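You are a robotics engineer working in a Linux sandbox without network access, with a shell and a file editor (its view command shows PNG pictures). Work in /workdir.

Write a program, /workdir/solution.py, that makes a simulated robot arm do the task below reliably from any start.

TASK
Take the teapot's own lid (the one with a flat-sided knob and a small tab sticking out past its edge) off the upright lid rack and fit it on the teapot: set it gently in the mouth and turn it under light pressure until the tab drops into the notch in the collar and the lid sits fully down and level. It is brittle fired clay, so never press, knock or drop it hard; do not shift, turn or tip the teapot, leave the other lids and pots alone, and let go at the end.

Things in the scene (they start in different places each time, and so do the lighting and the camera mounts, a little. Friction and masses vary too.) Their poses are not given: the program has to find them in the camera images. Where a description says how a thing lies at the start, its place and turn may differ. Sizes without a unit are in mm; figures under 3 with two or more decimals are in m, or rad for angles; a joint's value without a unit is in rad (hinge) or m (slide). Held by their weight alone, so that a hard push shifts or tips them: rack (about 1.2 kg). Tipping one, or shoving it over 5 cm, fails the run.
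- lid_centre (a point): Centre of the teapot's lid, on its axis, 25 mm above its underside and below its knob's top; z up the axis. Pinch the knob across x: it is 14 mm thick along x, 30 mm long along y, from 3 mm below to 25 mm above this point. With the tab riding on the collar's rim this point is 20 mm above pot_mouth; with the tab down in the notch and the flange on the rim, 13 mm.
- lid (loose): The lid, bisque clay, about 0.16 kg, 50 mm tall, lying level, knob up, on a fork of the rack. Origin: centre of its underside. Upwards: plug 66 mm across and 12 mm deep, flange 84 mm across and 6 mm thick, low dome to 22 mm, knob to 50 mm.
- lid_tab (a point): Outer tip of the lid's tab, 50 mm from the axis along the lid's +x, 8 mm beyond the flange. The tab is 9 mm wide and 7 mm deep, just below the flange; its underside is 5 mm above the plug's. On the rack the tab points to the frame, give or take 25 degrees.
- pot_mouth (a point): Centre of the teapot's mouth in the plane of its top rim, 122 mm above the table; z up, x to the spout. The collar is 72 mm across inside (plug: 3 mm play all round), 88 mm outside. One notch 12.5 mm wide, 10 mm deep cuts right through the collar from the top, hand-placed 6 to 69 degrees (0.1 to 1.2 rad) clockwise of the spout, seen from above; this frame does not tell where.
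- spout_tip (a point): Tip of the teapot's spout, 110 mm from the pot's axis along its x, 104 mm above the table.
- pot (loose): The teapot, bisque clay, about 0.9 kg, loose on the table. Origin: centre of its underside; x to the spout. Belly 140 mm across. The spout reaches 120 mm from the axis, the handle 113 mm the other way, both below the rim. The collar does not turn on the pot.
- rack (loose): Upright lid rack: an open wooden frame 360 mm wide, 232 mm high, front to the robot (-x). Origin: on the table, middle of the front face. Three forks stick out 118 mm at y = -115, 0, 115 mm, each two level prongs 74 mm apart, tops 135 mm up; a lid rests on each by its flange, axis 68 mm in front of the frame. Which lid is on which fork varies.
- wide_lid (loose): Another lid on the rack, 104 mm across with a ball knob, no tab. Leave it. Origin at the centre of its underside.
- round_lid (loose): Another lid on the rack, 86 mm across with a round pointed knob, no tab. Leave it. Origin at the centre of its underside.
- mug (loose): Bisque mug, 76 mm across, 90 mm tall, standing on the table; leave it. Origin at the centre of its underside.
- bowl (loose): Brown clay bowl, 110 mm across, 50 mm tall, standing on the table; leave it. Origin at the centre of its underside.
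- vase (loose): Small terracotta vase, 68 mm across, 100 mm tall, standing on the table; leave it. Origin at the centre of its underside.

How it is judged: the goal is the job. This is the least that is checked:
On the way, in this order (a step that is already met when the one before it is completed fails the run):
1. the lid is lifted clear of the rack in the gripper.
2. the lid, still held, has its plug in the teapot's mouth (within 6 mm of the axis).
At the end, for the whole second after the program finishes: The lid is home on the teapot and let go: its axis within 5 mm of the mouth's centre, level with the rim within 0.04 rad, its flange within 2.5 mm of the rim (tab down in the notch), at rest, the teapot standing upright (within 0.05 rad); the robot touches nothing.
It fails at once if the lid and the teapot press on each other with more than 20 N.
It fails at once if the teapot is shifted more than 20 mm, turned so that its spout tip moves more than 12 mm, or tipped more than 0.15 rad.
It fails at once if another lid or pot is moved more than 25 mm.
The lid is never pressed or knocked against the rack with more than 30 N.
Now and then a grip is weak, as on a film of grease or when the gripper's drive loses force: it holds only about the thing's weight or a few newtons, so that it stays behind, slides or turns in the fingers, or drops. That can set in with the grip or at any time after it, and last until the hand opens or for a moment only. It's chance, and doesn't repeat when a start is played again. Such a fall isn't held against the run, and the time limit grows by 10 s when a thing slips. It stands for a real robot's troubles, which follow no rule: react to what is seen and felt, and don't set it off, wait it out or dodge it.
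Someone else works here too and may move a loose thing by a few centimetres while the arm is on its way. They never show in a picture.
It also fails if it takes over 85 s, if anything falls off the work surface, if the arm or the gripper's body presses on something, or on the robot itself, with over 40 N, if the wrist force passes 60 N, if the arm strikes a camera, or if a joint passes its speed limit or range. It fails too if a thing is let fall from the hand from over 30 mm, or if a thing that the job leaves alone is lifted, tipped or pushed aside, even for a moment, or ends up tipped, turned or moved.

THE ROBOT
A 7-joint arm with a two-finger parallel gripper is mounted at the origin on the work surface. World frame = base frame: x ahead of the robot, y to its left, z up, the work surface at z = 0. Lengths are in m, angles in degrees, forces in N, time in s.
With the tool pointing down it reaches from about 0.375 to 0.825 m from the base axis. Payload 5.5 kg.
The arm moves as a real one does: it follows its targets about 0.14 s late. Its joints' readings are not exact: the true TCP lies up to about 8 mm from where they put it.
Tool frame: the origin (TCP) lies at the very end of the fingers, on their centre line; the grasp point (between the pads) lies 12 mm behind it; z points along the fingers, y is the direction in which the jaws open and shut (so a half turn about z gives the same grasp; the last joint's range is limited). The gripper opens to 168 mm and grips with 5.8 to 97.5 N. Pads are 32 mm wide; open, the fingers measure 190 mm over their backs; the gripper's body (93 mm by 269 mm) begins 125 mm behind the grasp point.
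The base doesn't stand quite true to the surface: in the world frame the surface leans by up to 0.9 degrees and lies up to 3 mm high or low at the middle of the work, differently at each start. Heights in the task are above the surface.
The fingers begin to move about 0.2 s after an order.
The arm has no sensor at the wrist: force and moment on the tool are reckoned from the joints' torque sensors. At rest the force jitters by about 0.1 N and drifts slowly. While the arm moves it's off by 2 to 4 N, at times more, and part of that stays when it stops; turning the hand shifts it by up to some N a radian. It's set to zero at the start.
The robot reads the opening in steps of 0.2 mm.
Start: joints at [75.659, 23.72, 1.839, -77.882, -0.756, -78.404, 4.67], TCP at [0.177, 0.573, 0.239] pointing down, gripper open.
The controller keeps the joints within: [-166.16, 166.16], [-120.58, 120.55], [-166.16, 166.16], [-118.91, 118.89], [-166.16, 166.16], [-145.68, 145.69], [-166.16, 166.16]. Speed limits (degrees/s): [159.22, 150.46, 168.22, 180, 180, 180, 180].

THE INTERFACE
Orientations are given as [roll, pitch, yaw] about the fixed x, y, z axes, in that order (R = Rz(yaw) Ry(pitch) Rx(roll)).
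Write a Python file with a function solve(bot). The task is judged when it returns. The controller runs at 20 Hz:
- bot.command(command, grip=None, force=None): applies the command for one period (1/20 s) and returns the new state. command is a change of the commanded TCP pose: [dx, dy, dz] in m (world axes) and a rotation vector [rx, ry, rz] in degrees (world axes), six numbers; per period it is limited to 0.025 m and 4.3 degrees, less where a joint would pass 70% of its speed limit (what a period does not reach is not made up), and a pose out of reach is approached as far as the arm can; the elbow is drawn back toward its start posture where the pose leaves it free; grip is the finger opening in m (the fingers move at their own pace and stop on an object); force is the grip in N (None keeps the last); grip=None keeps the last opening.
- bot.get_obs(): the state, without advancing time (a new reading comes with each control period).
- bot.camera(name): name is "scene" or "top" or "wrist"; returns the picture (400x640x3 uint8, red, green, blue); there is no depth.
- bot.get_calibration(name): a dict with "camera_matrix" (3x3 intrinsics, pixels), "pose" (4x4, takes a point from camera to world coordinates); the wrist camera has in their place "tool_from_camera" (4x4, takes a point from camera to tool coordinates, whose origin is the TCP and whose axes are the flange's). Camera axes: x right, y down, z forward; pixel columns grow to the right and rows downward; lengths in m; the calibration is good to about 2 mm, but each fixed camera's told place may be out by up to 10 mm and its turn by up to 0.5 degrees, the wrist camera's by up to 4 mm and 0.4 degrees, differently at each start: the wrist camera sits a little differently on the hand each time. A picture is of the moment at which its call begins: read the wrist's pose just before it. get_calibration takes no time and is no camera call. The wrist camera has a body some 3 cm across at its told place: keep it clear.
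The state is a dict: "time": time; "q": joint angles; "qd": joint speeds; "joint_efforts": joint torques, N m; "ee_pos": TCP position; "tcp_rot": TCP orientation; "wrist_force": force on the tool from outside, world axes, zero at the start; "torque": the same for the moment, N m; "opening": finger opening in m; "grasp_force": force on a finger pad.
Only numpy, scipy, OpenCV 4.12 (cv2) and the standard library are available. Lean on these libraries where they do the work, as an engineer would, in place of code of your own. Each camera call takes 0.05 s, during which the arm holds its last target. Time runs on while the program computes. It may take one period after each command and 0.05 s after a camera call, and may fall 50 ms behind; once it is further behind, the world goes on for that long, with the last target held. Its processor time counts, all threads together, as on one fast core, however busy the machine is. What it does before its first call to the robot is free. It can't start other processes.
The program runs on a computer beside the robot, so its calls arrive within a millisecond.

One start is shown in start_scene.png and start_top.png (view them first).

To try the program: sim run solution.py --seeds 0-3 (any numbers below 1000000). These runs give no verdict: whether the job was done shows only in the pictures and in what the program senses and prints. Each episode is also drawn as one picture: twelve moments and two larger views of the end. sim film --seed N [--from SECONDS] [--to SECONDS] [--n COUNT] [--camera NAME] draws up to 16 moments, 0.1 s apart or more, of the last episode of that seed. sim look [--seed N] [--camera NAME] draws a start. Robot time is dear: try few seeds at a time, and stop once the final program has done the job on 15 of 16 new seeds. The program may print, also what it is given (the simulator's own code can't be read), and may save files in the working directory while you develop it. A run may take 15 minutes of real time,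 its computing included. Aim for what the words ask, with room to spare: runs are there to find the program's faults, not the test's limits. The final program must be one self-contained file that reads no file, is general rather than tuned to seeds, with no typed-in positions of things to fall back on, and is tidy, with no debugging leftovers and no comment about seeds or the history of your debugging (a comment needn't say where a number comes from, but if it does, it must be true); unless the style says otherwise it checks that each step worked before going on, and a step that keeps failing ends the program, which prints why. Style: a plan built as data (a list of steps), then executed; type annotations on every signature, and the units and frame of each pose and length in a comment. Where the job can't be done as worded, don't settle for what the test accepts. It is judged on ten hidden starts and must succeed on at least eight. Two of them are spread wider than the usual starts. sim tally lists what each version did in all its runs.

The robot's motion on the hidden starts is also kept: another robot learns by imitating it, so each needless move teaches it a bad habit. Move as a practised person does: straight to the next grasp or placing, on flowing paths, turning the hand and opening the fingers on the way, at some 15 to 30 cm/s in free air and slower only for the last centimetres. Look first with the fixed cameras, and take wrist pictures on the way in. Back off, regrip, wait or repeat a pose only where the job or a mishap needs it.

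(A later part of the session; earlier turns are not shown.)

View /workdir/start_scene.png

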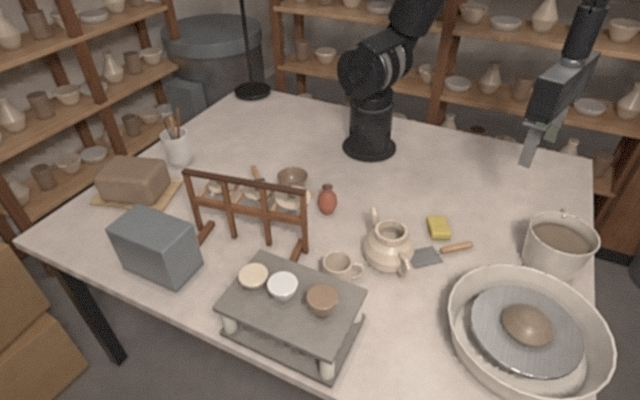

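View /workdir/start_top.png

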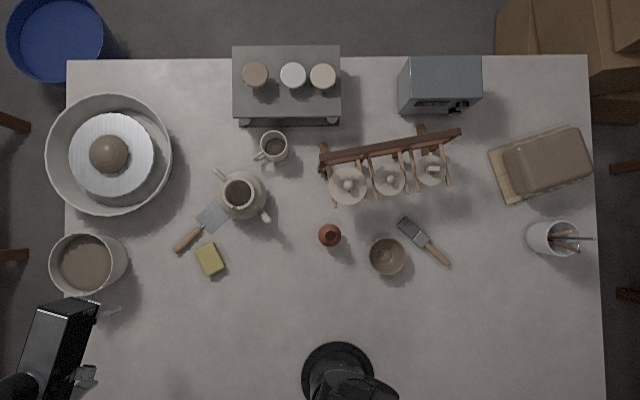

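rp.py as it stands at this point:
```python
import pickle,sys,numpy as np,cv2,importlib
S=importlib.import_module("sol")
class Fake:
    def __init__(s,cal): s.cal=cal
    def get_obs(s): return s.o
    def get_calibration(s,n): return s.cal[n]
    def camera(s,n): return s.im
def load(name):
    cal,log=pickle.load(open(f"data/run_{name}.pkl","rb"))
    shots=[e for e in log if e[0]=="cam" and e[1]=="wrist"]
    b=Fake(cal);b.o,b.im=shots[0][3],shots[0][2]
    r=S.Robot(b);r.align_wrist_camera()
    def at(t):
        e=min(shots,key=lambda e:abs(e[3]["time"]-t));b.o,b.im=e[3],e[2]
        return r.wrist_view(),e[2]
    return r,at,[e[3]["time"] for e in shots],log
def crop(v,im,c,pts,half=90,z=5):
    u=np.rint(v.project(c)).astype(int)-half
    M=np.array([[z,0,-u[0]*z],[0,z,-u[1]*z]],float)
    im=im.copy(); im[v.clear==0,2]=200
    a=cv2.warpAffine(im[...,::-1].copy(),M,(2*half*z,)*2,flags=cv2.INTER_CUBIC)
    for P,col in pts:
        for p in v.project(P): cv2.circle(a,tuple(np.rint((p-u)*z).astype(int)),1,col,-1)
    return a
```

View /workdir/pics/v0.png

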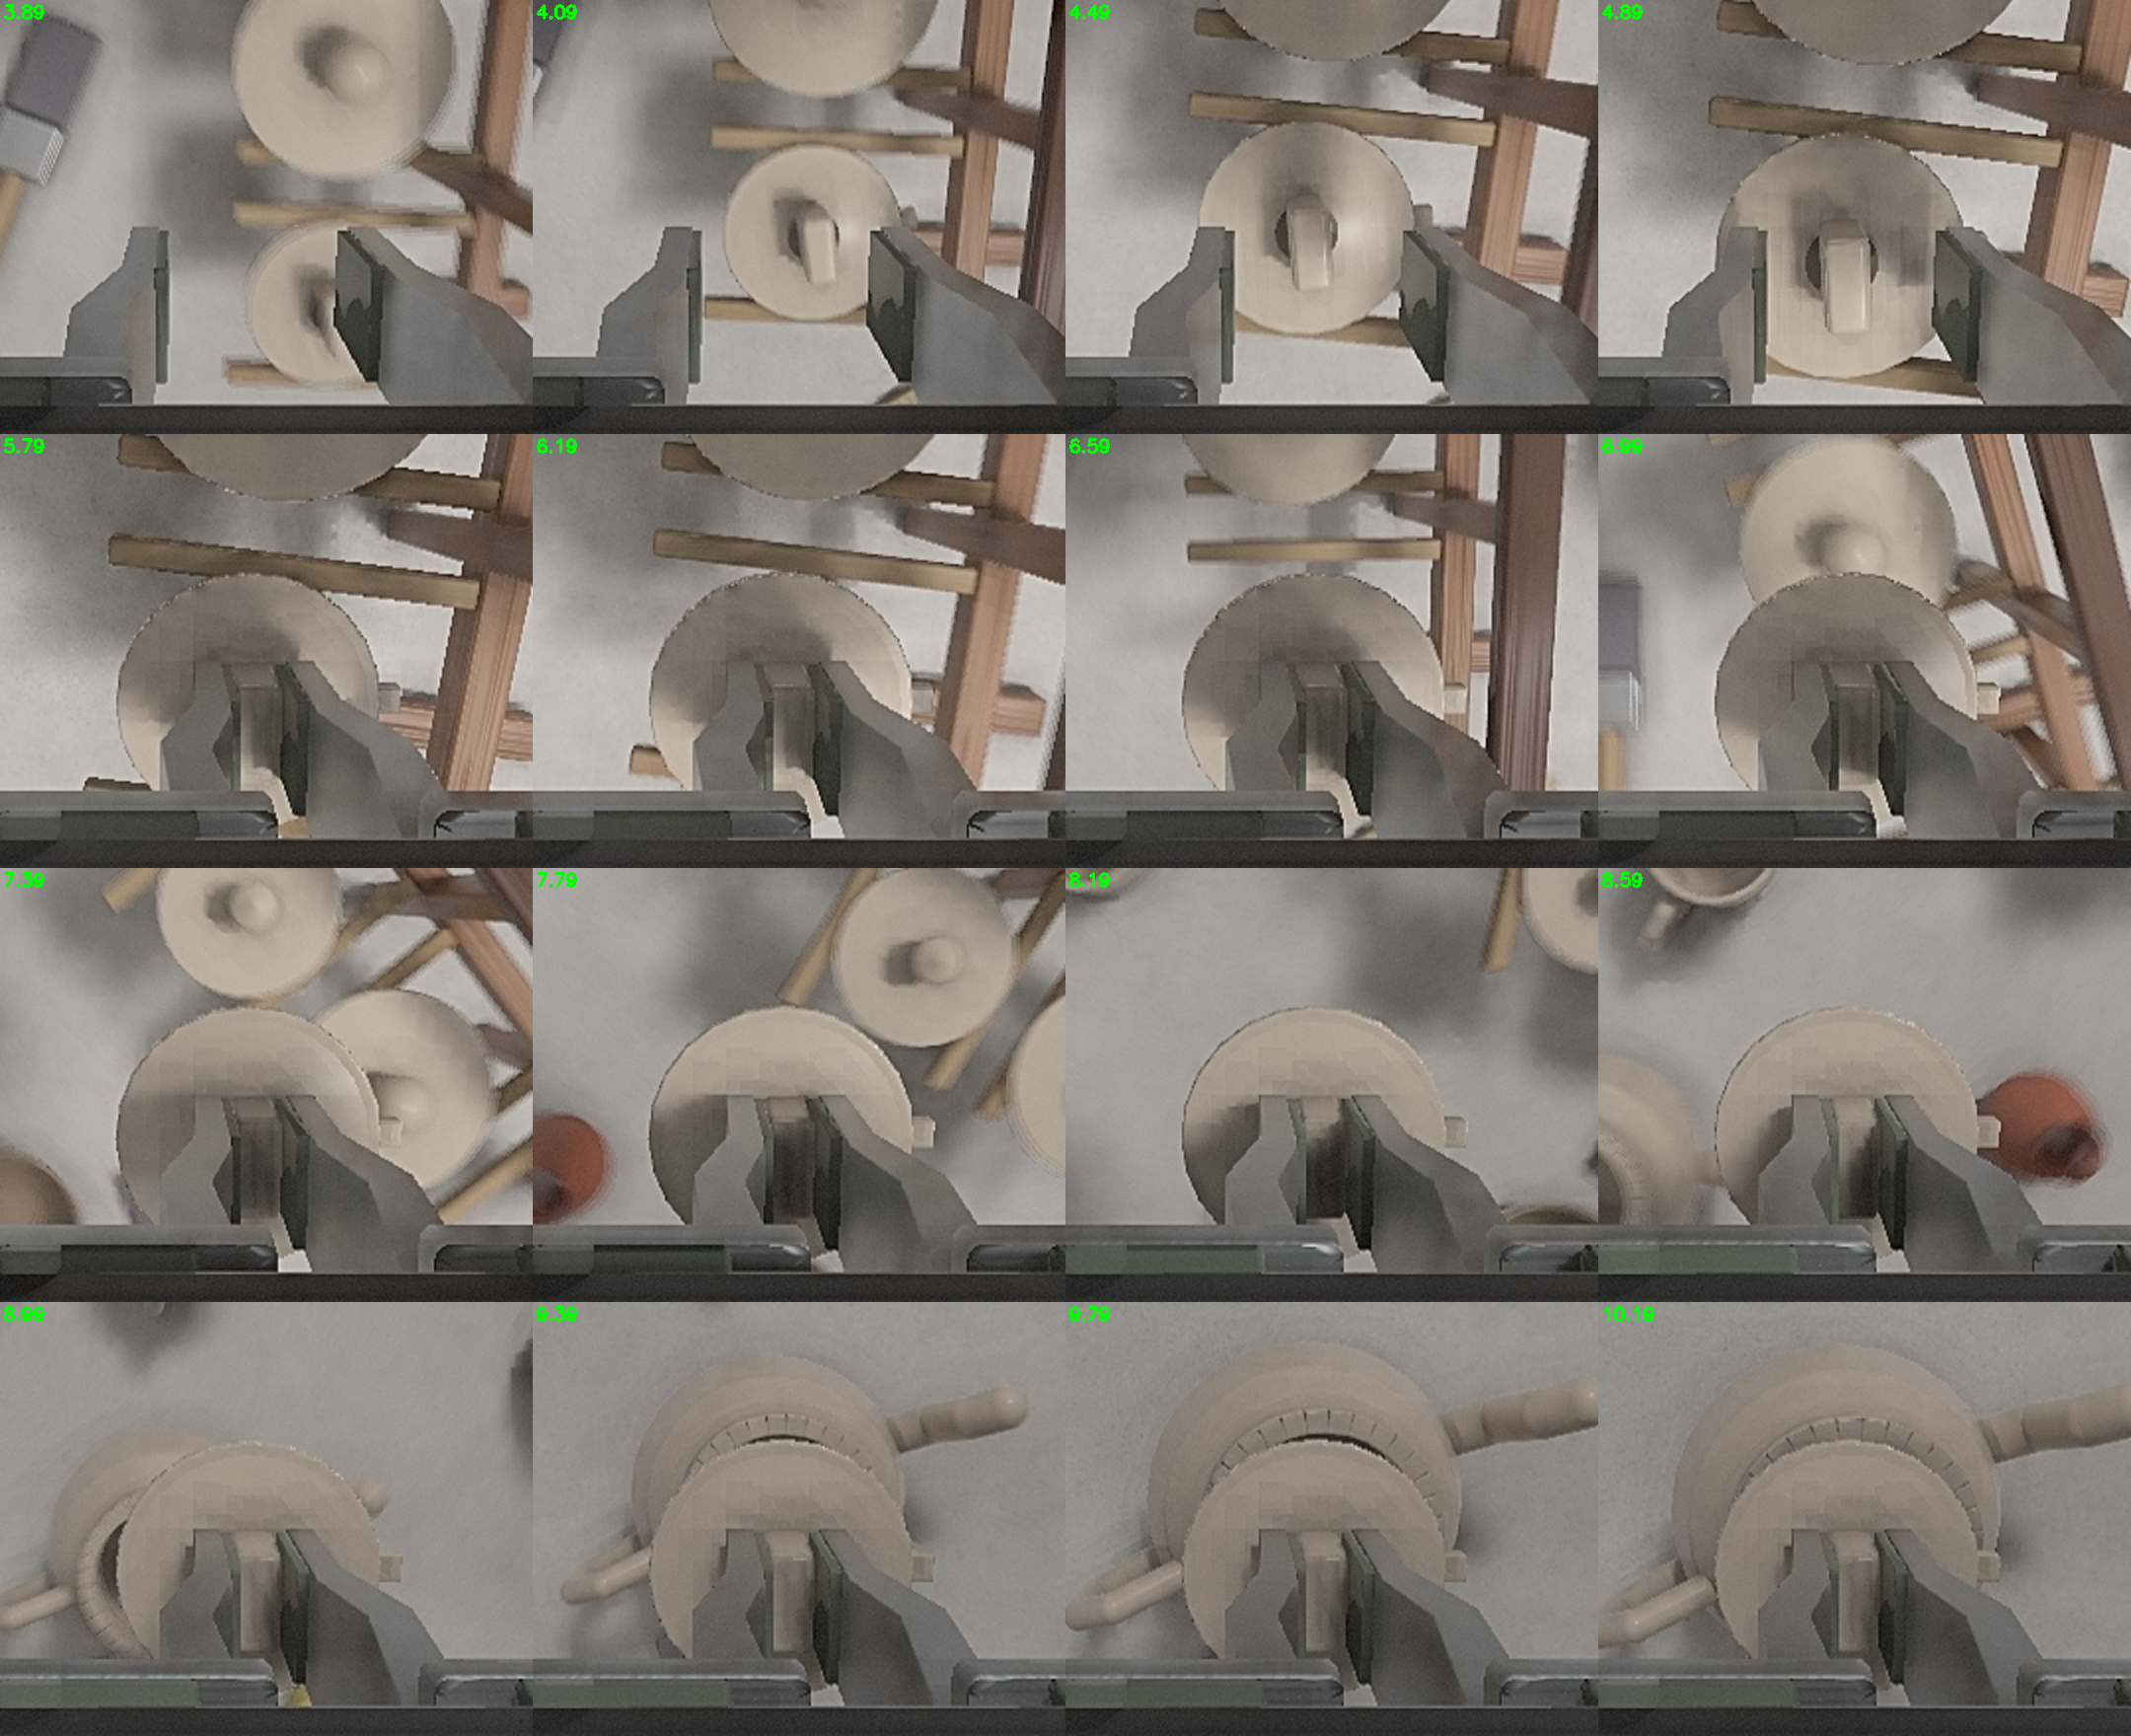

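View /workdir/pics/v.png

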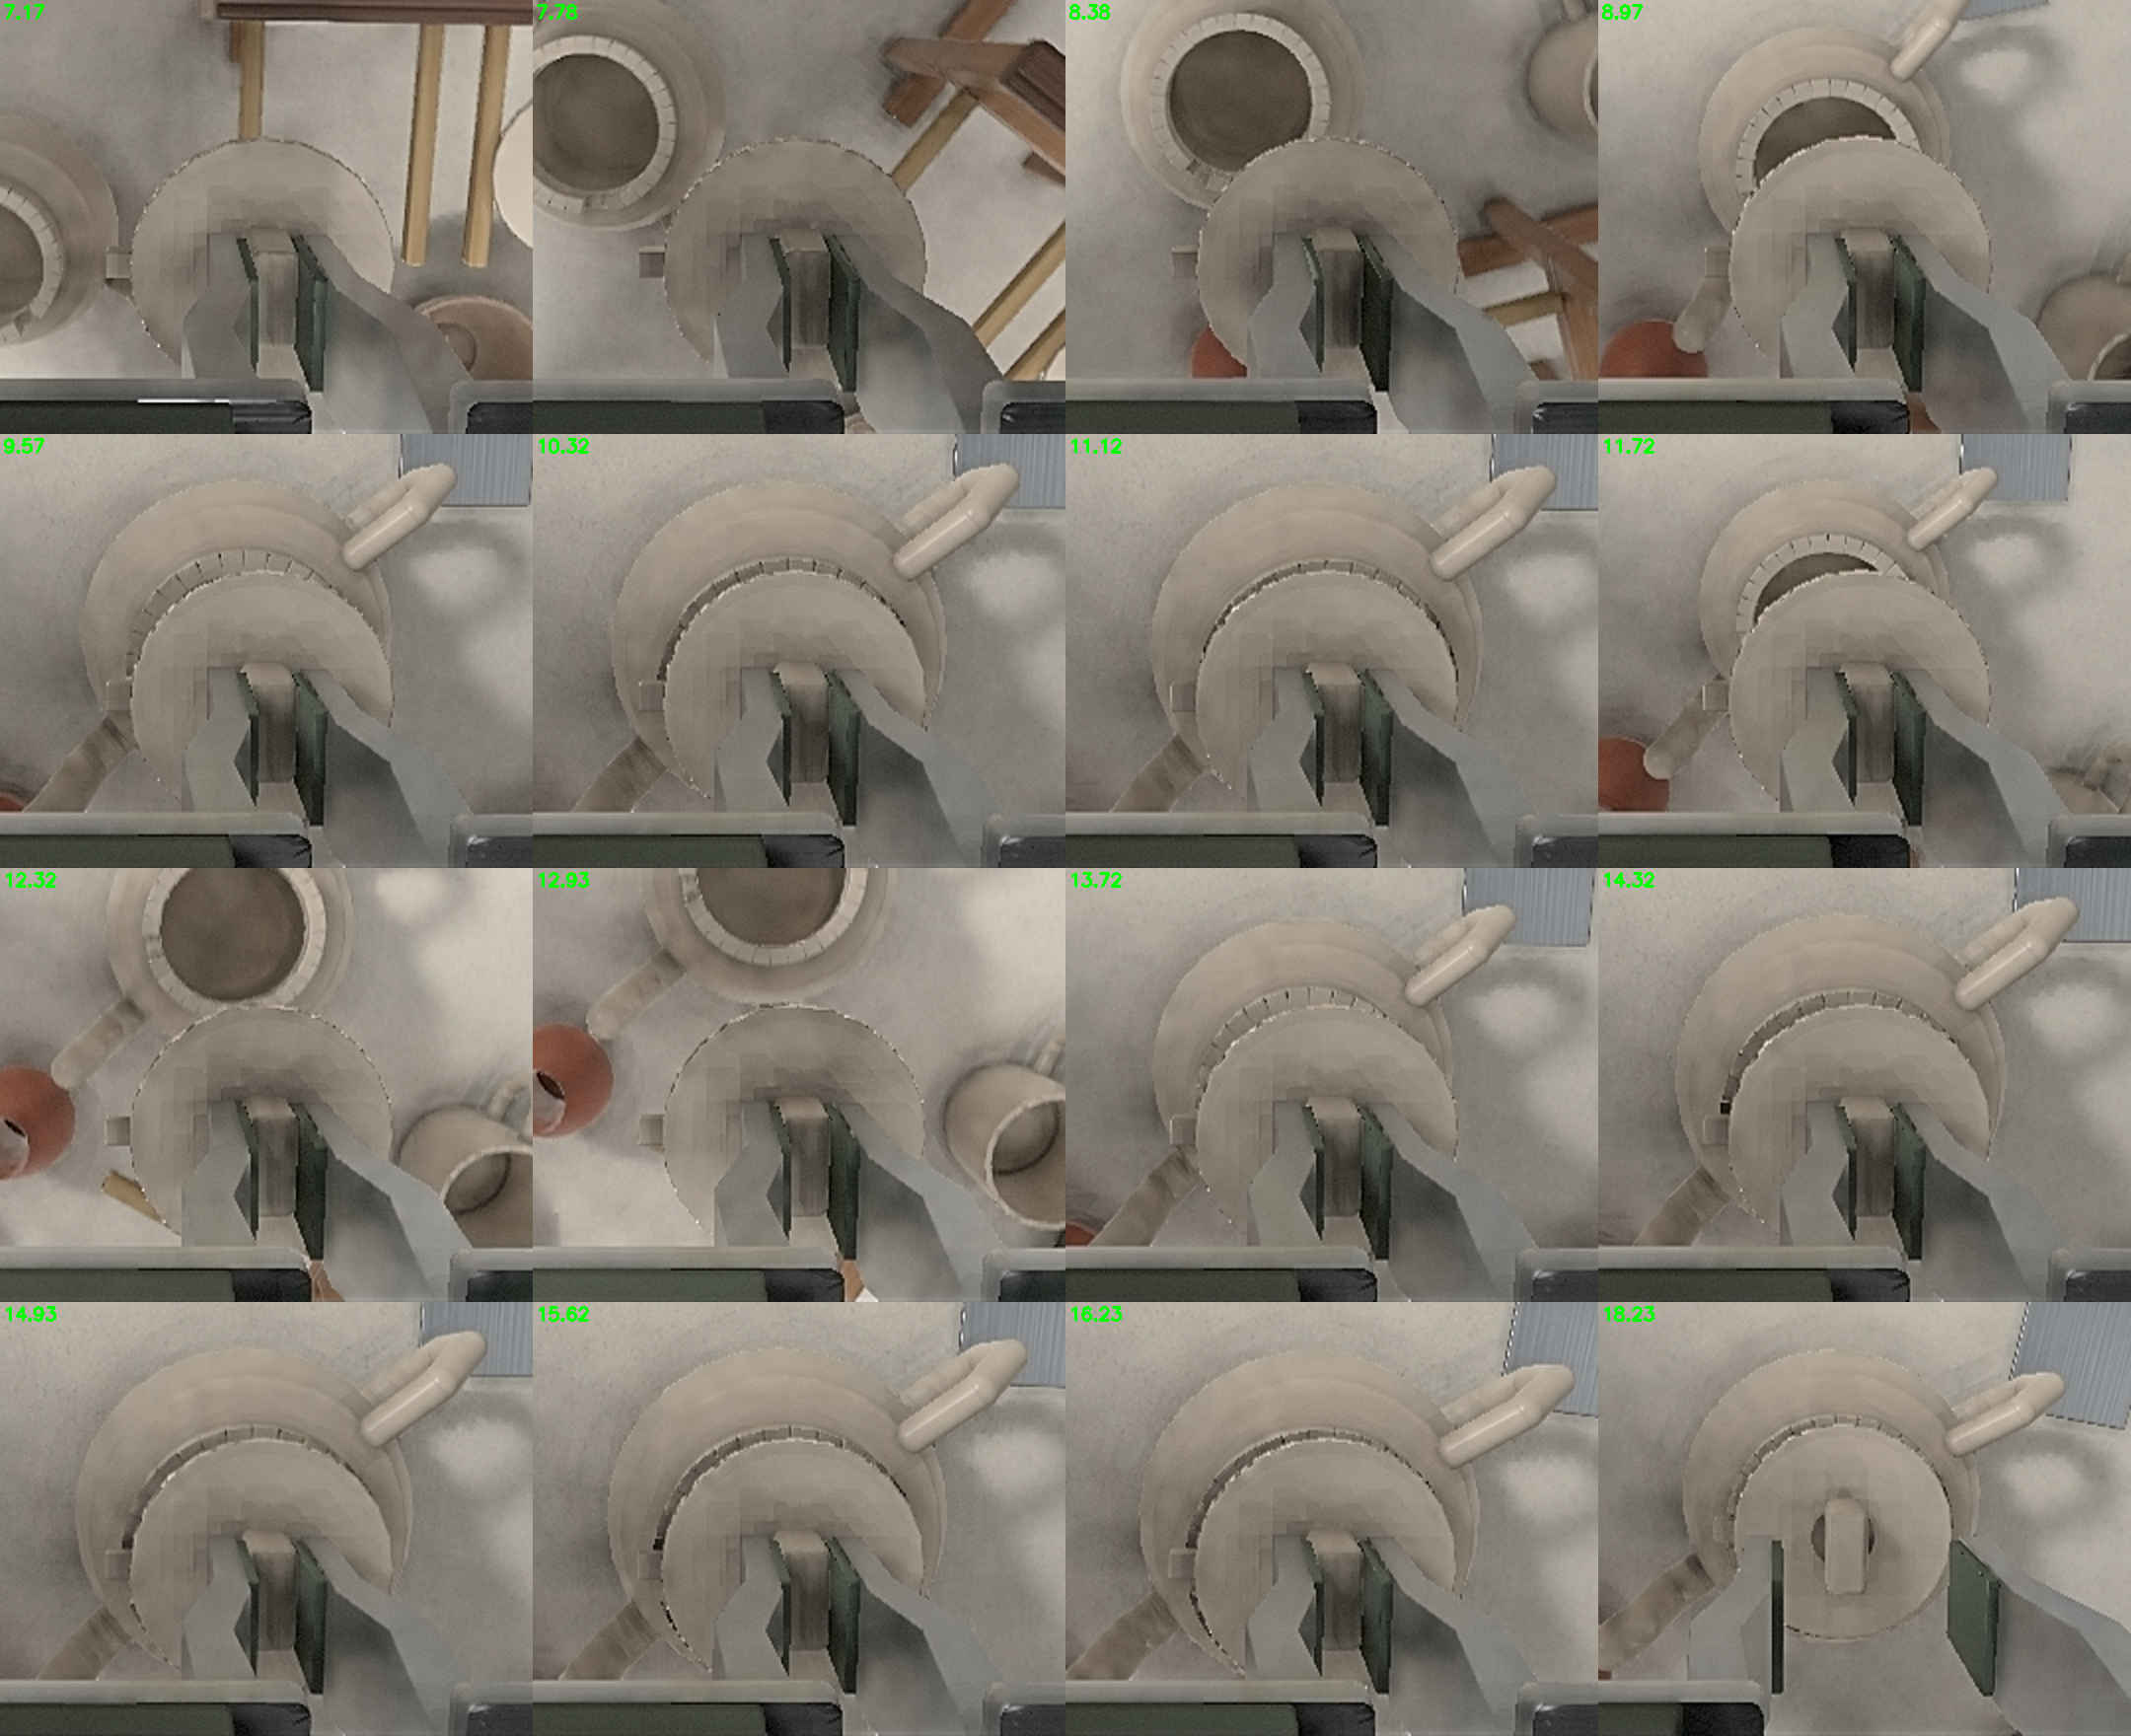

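```bash
cd /workdir; cat > t10.py <<'E'
from rp import *
from sol import *
np.set_printoptions(precision=1,suppress=True,linewidth=200,floatmode="fixed")
BE=ring(BELLY_RADIUS,BELLY_HEIGHT-RIM_HEIGHT);CO=ring(.044,0)
out=[]
for n,m,t0,t1 in(("d5c557",[.553,.297,.127],9.1,10.7),("7ebf70",[.4625,.181,.1255],8.9,11)):
    r,at,ts,log=load(n);m=np.array(m);print(n,r.mount[:3,3])
    for t in ts:
        if t0<t<t1:
            v,im=at(t);y=r.pose[3];h=r.to_world(np.array([0,0,.0305]))
            v=v.behind(lid_body(h,y+np.pi/2),lid_body(h,y-np.pi/2))
            fs=[fit_outline(v,o,m,.005,d) for o,d in((BE,.005),(BELLY,.005),(CO,.0003),(BELLY_AND_COLLAR,.005))]
            print(f"{t:.2f} hand {(h-m)*1e3}",*[f"|{(f.origin-m)*1e3} {f.support:.2f}" for f in fs]); last=(v,im,fs,h)
    v,im,fs,h=last;v.clear[:]=1
    out.append(crop(v,im,m-.04*UP,[(fs[0].origin+BE.points,(0,0,255)),(fs[0].origin+CO.points,(255,0,0)),(h+FLANGE.points,(0,160,0))],115,4))
cv2.imwrite("pics/v.png",np.hstack(out))
E
python3 t10.py;  awk '/seed 14: ran/,/is home/' out.txt | cut -c1-140|awk '/TOUCH/{f=1} f'
```

View /workdir/pics/v.png

```text
d5c557 [ 0.1 -0.0 -0.2]
9.19 hand [  5.9 -11.7 106.0] |[ 0.8  1.2 -1.2] 0.91 |[ 0.6  0.9 -0.7] 0.84 |[0.0 0.0 0.0] 0.00 |[ 0.8  1.1 -1.3] 0.82
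9.39 hand [ 6.4 -0.2 70.5] |[ 0.2 -0.9 -3.5] 0.88 |[-0.1 -1.3 -0.4] 0.71 |[-4.1  3.4  1.0] 0.75 |[ 0.3 -1.0 -4.3] 0.77
9.59 hand [ 4.7  0.7 39.1] |[-0.0 -0.9 -1.2] 0.86 |[-0.1 -1.1 -0.3] 0.80 |[0.0 0.0 0.0] 0.00 |[ 0.2 -1.0 -3.0] 0.77
9.79 hand [ 2.0  3.4 18.4] |[-0.0 -1.3 -2.5] 0.88 |[-0.3 -1.1 -0.4] 0.86 |[-3.5  3.7  1.0] 0.64 |[ 0.1 -1.5 -3.0] 0.73
9.99 hand [1.6 2.6 7.8] |[ 0.2 -1.3 -2.2] 0.90 |[-0.1 -2.2  0.0] 0.80 |[-2.4  5.0  1.1] 1.00 |[ 0.3 -1.9 -3.6] 0.78
10.19 hand [1.7 1.2 2.3] |[ 0.1 -1.7 -2.5] 0.94 |[-0.1 -1.3  0.4] 0.77 |[0.0 0.0 0.0] 0.00 |[ 0.2 -1.8 -2.7] 0.86
7ebf70 [ 0.1 -0.0 -0.2]
8.97 hand [  4.9  -8.8 114.8] |[1.3 0.9 0.2] 0.94 |[-0.7  0.5 -0.3] 0.79 |[-0.5  0.1 -0.1] 0.91 |[ 0.4  0.1 -4.8] 0.84
9.18 hand [ 3.6 -0.1 85.6] |[ 1.3  0.9 -0.3] 0.94 |[-0.4  0.1  0.3] 0.86 |[-0.5 -0.0 -0.1] 0.83 |[ 0.9  0.5 -3.5] 0.74
9.38 hand [ 0.9  0.4 48.7] |[1.2 0.2 0.7] 0.94 |[-0.3 -0.2 -0.6] 0.76 |[-1.9 -0.5 -0.1] 0.83 |[ 0.9  0.2 -1.8] 0.79
9.57 hand [ 1.3  0.3 27.1] |[1.2 0.2 0.7] 0.94 |[ 2.4  0.3 -0.8] 0.68 |[-2.3 -0.7 -0.2] 0.81 |[1.0 0.3 0.0] 0.74
9.78 hand [ 0.3 -0.4 12.8] |[ 1.0 -0.0  0.0] 0.90 |[-0.4 -0.6  0.9] 0.73 |[ 4.2 -3.2  1.0] 0.96 |[ 0.6 -0.1 -2.6] 0.77
9.97 hand [ 0.5 -0.8  5.6] |[ 1.0 -0.2 -0.4] 0.83 |[-0.5 -0.6  0.8] 0.64 |[ 3.6 -3.3  0.9] 0.92 |[ 0.6 -0.3 -2.6] 0.75
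10.18 hand [ 0.1 -0.4  1.5] |[1.1 0.2 0.8] 0.86 |[ 2.0 -0.1 -2.8] 0.64 |[ 3.0 -2.3  0.7] 1.00 |[0.9 0.3 0.6] 0.72
10.32 hand [-0.0 -0.4 -0.4] |[1.0 0.2 0.7] 0.83 |[ 1.9 -0.3 -2.8] 0.64 |[ 2.6 -2.2  0.6] 1.00 |[ 0.8  0.2 -0.1] 0.74
10.62 hand [-0.4 -0.4 -3.0] |[ 1.0 -0.1  0.4] 0.91 |[-0.5 -0.7 -0.3] 0.66 |[0.0 0.0 0.0] 0.00 |[ 0.8 -0.1 -1.0] 0.83
10.93 hand [-1.1 -0.7 -5.0] |[ 0.8 -0.5 -1.6] 0.84 |[-0.6 -0.7  0.1] 0.67 |[0.0 0.0 0.0] 0.00 |[ 0.7 -0.5 -1.9] 0.84
    TOUCH depth 5.7
    10.98 held [ 0.1 -0.1 30.6] sup 0.98 open 0.0139 F 8.0
      dragged 0.0
      feel 11.08 tgt 0.18 d 5.84 off [ 0.1 -0. ] tab -12.0 F [1.2 1.2 4.6]
      feel 11.13 tgt 0.18 d 5.84 off [ 0.1 -0. ] tab -11.8 F [0.6 1.9 3.8]
      feel 11.18 tgt 0.18 d 5.84 off [ 0.1 -0. ] tab -11.5 F [-0.1  1.   3.9]
    11.18 held [ 0.  -0.1 31. ] sup 0.98 open 0.0139 F 8.0
      dragged 0.0
      feel 11.28 tgt 0.18 d 5.86 off [ 0.1 -0. ] tab -10.8 F [1.7 1.4 4. ]
      feel 11.33 tgt 0.18 d 5.86 off [ 0.1 -0. ] tab -10.4 F [1.2 0.5 3.4]
      feel 11.38 tgt 0.18 d 5.86 off [0.  0.1] tab -10.0 F [0.8 0.1 3.5]
    11.38 held [ 0.1 -0.  31.1] sup 0.98 open 0.0139 F 8.0
      dragged 0.0
      feel 11.48 tgt 0.31 d 6.00 off [-0.1  1.4] tab -9.1 F [ 0.9 -1.2  5.9]
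      feel 11.53 tgt 0.40 d 6.09 off [-0.1  1.8] tab -8.6 F [ 0.5 -1.3  6.6]
      feel 11.58 tgt 0.68 d 6.28 off [-0.1  1.9] tab -8.0 F [ 1.7 -0.2  5.4]
    11.58 held [ 0.2 -0.1 30.6] sup 1.00 open 0.0141 F 8.0
      dragged 0.0
      feel 11.68 tgt 1.03 d 6.69 off [-0.3  1.5] tab -7.2 F [1.5 0.7 4.4]
      feel 11.73 tgt 1.15 d 6.83 off [-0.3  1.2] tab -6.8 F [0.7 0.6 4.3]
      feel 11.78 tgt 1.30 d 6.99 off [-0.3  0.9] tab -6.3 F [ 0.5 -0.3  3.3]
    11.78 held [ 0.2 -0.5 31.4] sup 0.93 open 0.0142 F 8.1
      dragged 0.0
      feel 11.88 tgt 0.89 d 7.19 off [-0.3  0.4] tab -5.5 F [1.1 1.2 3.1]
    DOWN sunk 1.5
      feel 11.98 tgt 1.22 d 7.02 off [-0.4  0.3] tab -5.1 F [-0.1  1.6  1.9]
      feel 12.03 tgt 0.91 d 6.86 off [-0.4  0.3] tab -5.0 F [0.7 1.3 1.1]
      feel 12.08 tgt 0.59 d 6.73 off [-0.3  0.3] tab -4.9 F [0.6 1.1 0.8]
    12.08 held [ 0.3 -0.5 30.8] sup 1.00 open 0.0142 F 8.0
      dragged 0.0
      feel 12.18 tgt -0.00 d 6.64 off [-0.3  0.3] tab -4.5 F [0.2 1.2 0.3]
      feel 12.23 tgt -0.31 d 6.64 off [-0.3  0.3] tab -4.4 F [0.6 1.2 0. ]
      feel 12.28 tgt -0.59 d 6.64 off [-0.2  0.4] tab -4.3 F [-0.1  0.4  0.5]
    12.28 held [ 0.2 -0.4 31.1] sup 0.98 open 0.0142 F 7.9
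      dragged 0.0
      feel 12.38 tgt -1.03 d 6.61 off [ 0.6 -0.3] tab -4.3 F [0.  0.8 0.4]
      feel 12.43 tgt -1.27 d 6.57 off [ 0.9 -1. ] tab -4.3 F [0.6 0.8 0.5]
      feel 12.48 tgt -1.43 d 6.58 off [ 1.  -1.4] tab -4.4 F [0.5 1.4 0.4]
    12.48 held [ 0.1 -0.5 30.6] sup 0.86 open 0.0142 F 7.9
      dragged 0.0
      feel 12.58 tgt -1.83 d 6.64 off [ 1.  -1.3] tab -4.3 F [ 1.5  0.6 -0. ]
      feel 12.63 tgt -2.10 d 6.64 off [ 0.9 -0.9] tab -4.3 F [1.  0.5 0.7]
      feel 12.68 tgt -2.17 d 6.67 off [ 0.9 -0.4] tab -4.3 F [0.7 0.2 0.9]
    12.68 held [ 0.1 -0.5 30.4] sup 0.93 open 0.0142 F 7.9
      dragged 0.0
      feel 12.78 tgt -2.05 d 6.82 off [0.9 0.1] tab -4.3 F [0.3 1.1 3.4]
      feel 12.83 tgt -1.48 d 7.09 off [0.8 0. ] tab -4.3 F [0.1 0.4 5.6]
      feel 12.88 tgt -1.04 d 7.41 off [ 0.7 -0. ] tab -4.2 F [0.9 1.2 6.4]
    12.88 held [ 0.1 -0.8 31.3] sup 0.98 open 0.0144 F 8.1
      dragged 0.0
      feel 12.98 tgt -0.40 d 7.98 off [ 0.5 -0. ] tab -3.9 F [0.5 0.5 6.8]
      feel 13.03 tgt -0.16 d 8.11 off [ 0.4 -0. ] tab -3.6 F [0.5 0.2 5.8]
      feel 13.08 tgt -0.22 d 8.12 off [ 0.4 -0. ] tab -3.2 F [1.  2.1 4.8]
    13.08 held [ 0.2 -1.1 31.1] sup 0.98 open 0.0145 F 8.2
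      dragged 0.0
      feel 13.18 tgt -0.25 d 8.14 off [0.4 0. ] tab -2.4 F [1.2 1.5 5.2]
      feel 13.23 tgt -0.25 d 8.14 off [0.4 0. ] tab -2.0 F [1.1 0.4 5.6]
      feel 13.28 tgt -0.22 d 8.18 off [0.3 0.6] tab -1.5 F [-0.1 -0.8  7.4]
    13.28 held [ 0.1 -0.9 31.6] sup 0.95 open 0.0145 F 8.2
      dragged 0.0
      feel 13.38 tgt 0.19 d 8.36 off [0.2 1.8] tab -0.6 F [ 0.3 -0.6  6.8]
      feel 13.43 tgt 0.33 d 8.48 off [0.  2.1] tab -0.2 F [ 0.9 -2.6  6.1]
      feel 13.48 tgt 0.18 d 8.63 off [-0.1  2.2] tab 0.3 F [ 0.8 -1.3  4.1]
    DOWN sunk 2.9
      feel 13.58 tgt 0.89 d 8.84 off [-0.2  2.1] tab 0.9 F [-0.5 -0.7  4.2]
    13.58 held [ 0.1 -1.  31.7] sup 0.93 open 0.0147 F 8.2
      dragged 2.5
      feel 13.68 tgt 0.90 d 8.86 off [-0.1  1.9] tab 1.2 F [ 0.4 -0.7  4.2]
      feel 13.73 tgt 0.75 d 8.86 off [-0.1  1.9] tab 0.7 F [0.2 0.1 4.1]
    DRAGGED sunk 3.1
      feel 13.83 open 0.0147 d 8.62 F [0.1 1.1 1.1]
      feel 13.88 open 0.0145 d 8.07 F [-0.4  0.9  1.1]
      feel 13.93 open 0.0144 d 7.30 F [0.  0.7 0.1]
      feel 13.98 open 0.0191 d 6.59 F [0.9 0.6 0.9]
    END rose -1.6 sup 0.86 lid-mouth [ -0.9  -0.1 -10.5] knob along tab -1.0 -0.06 tab-notch 0.7 side 0
    The lid is home after 14.6 s.
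```

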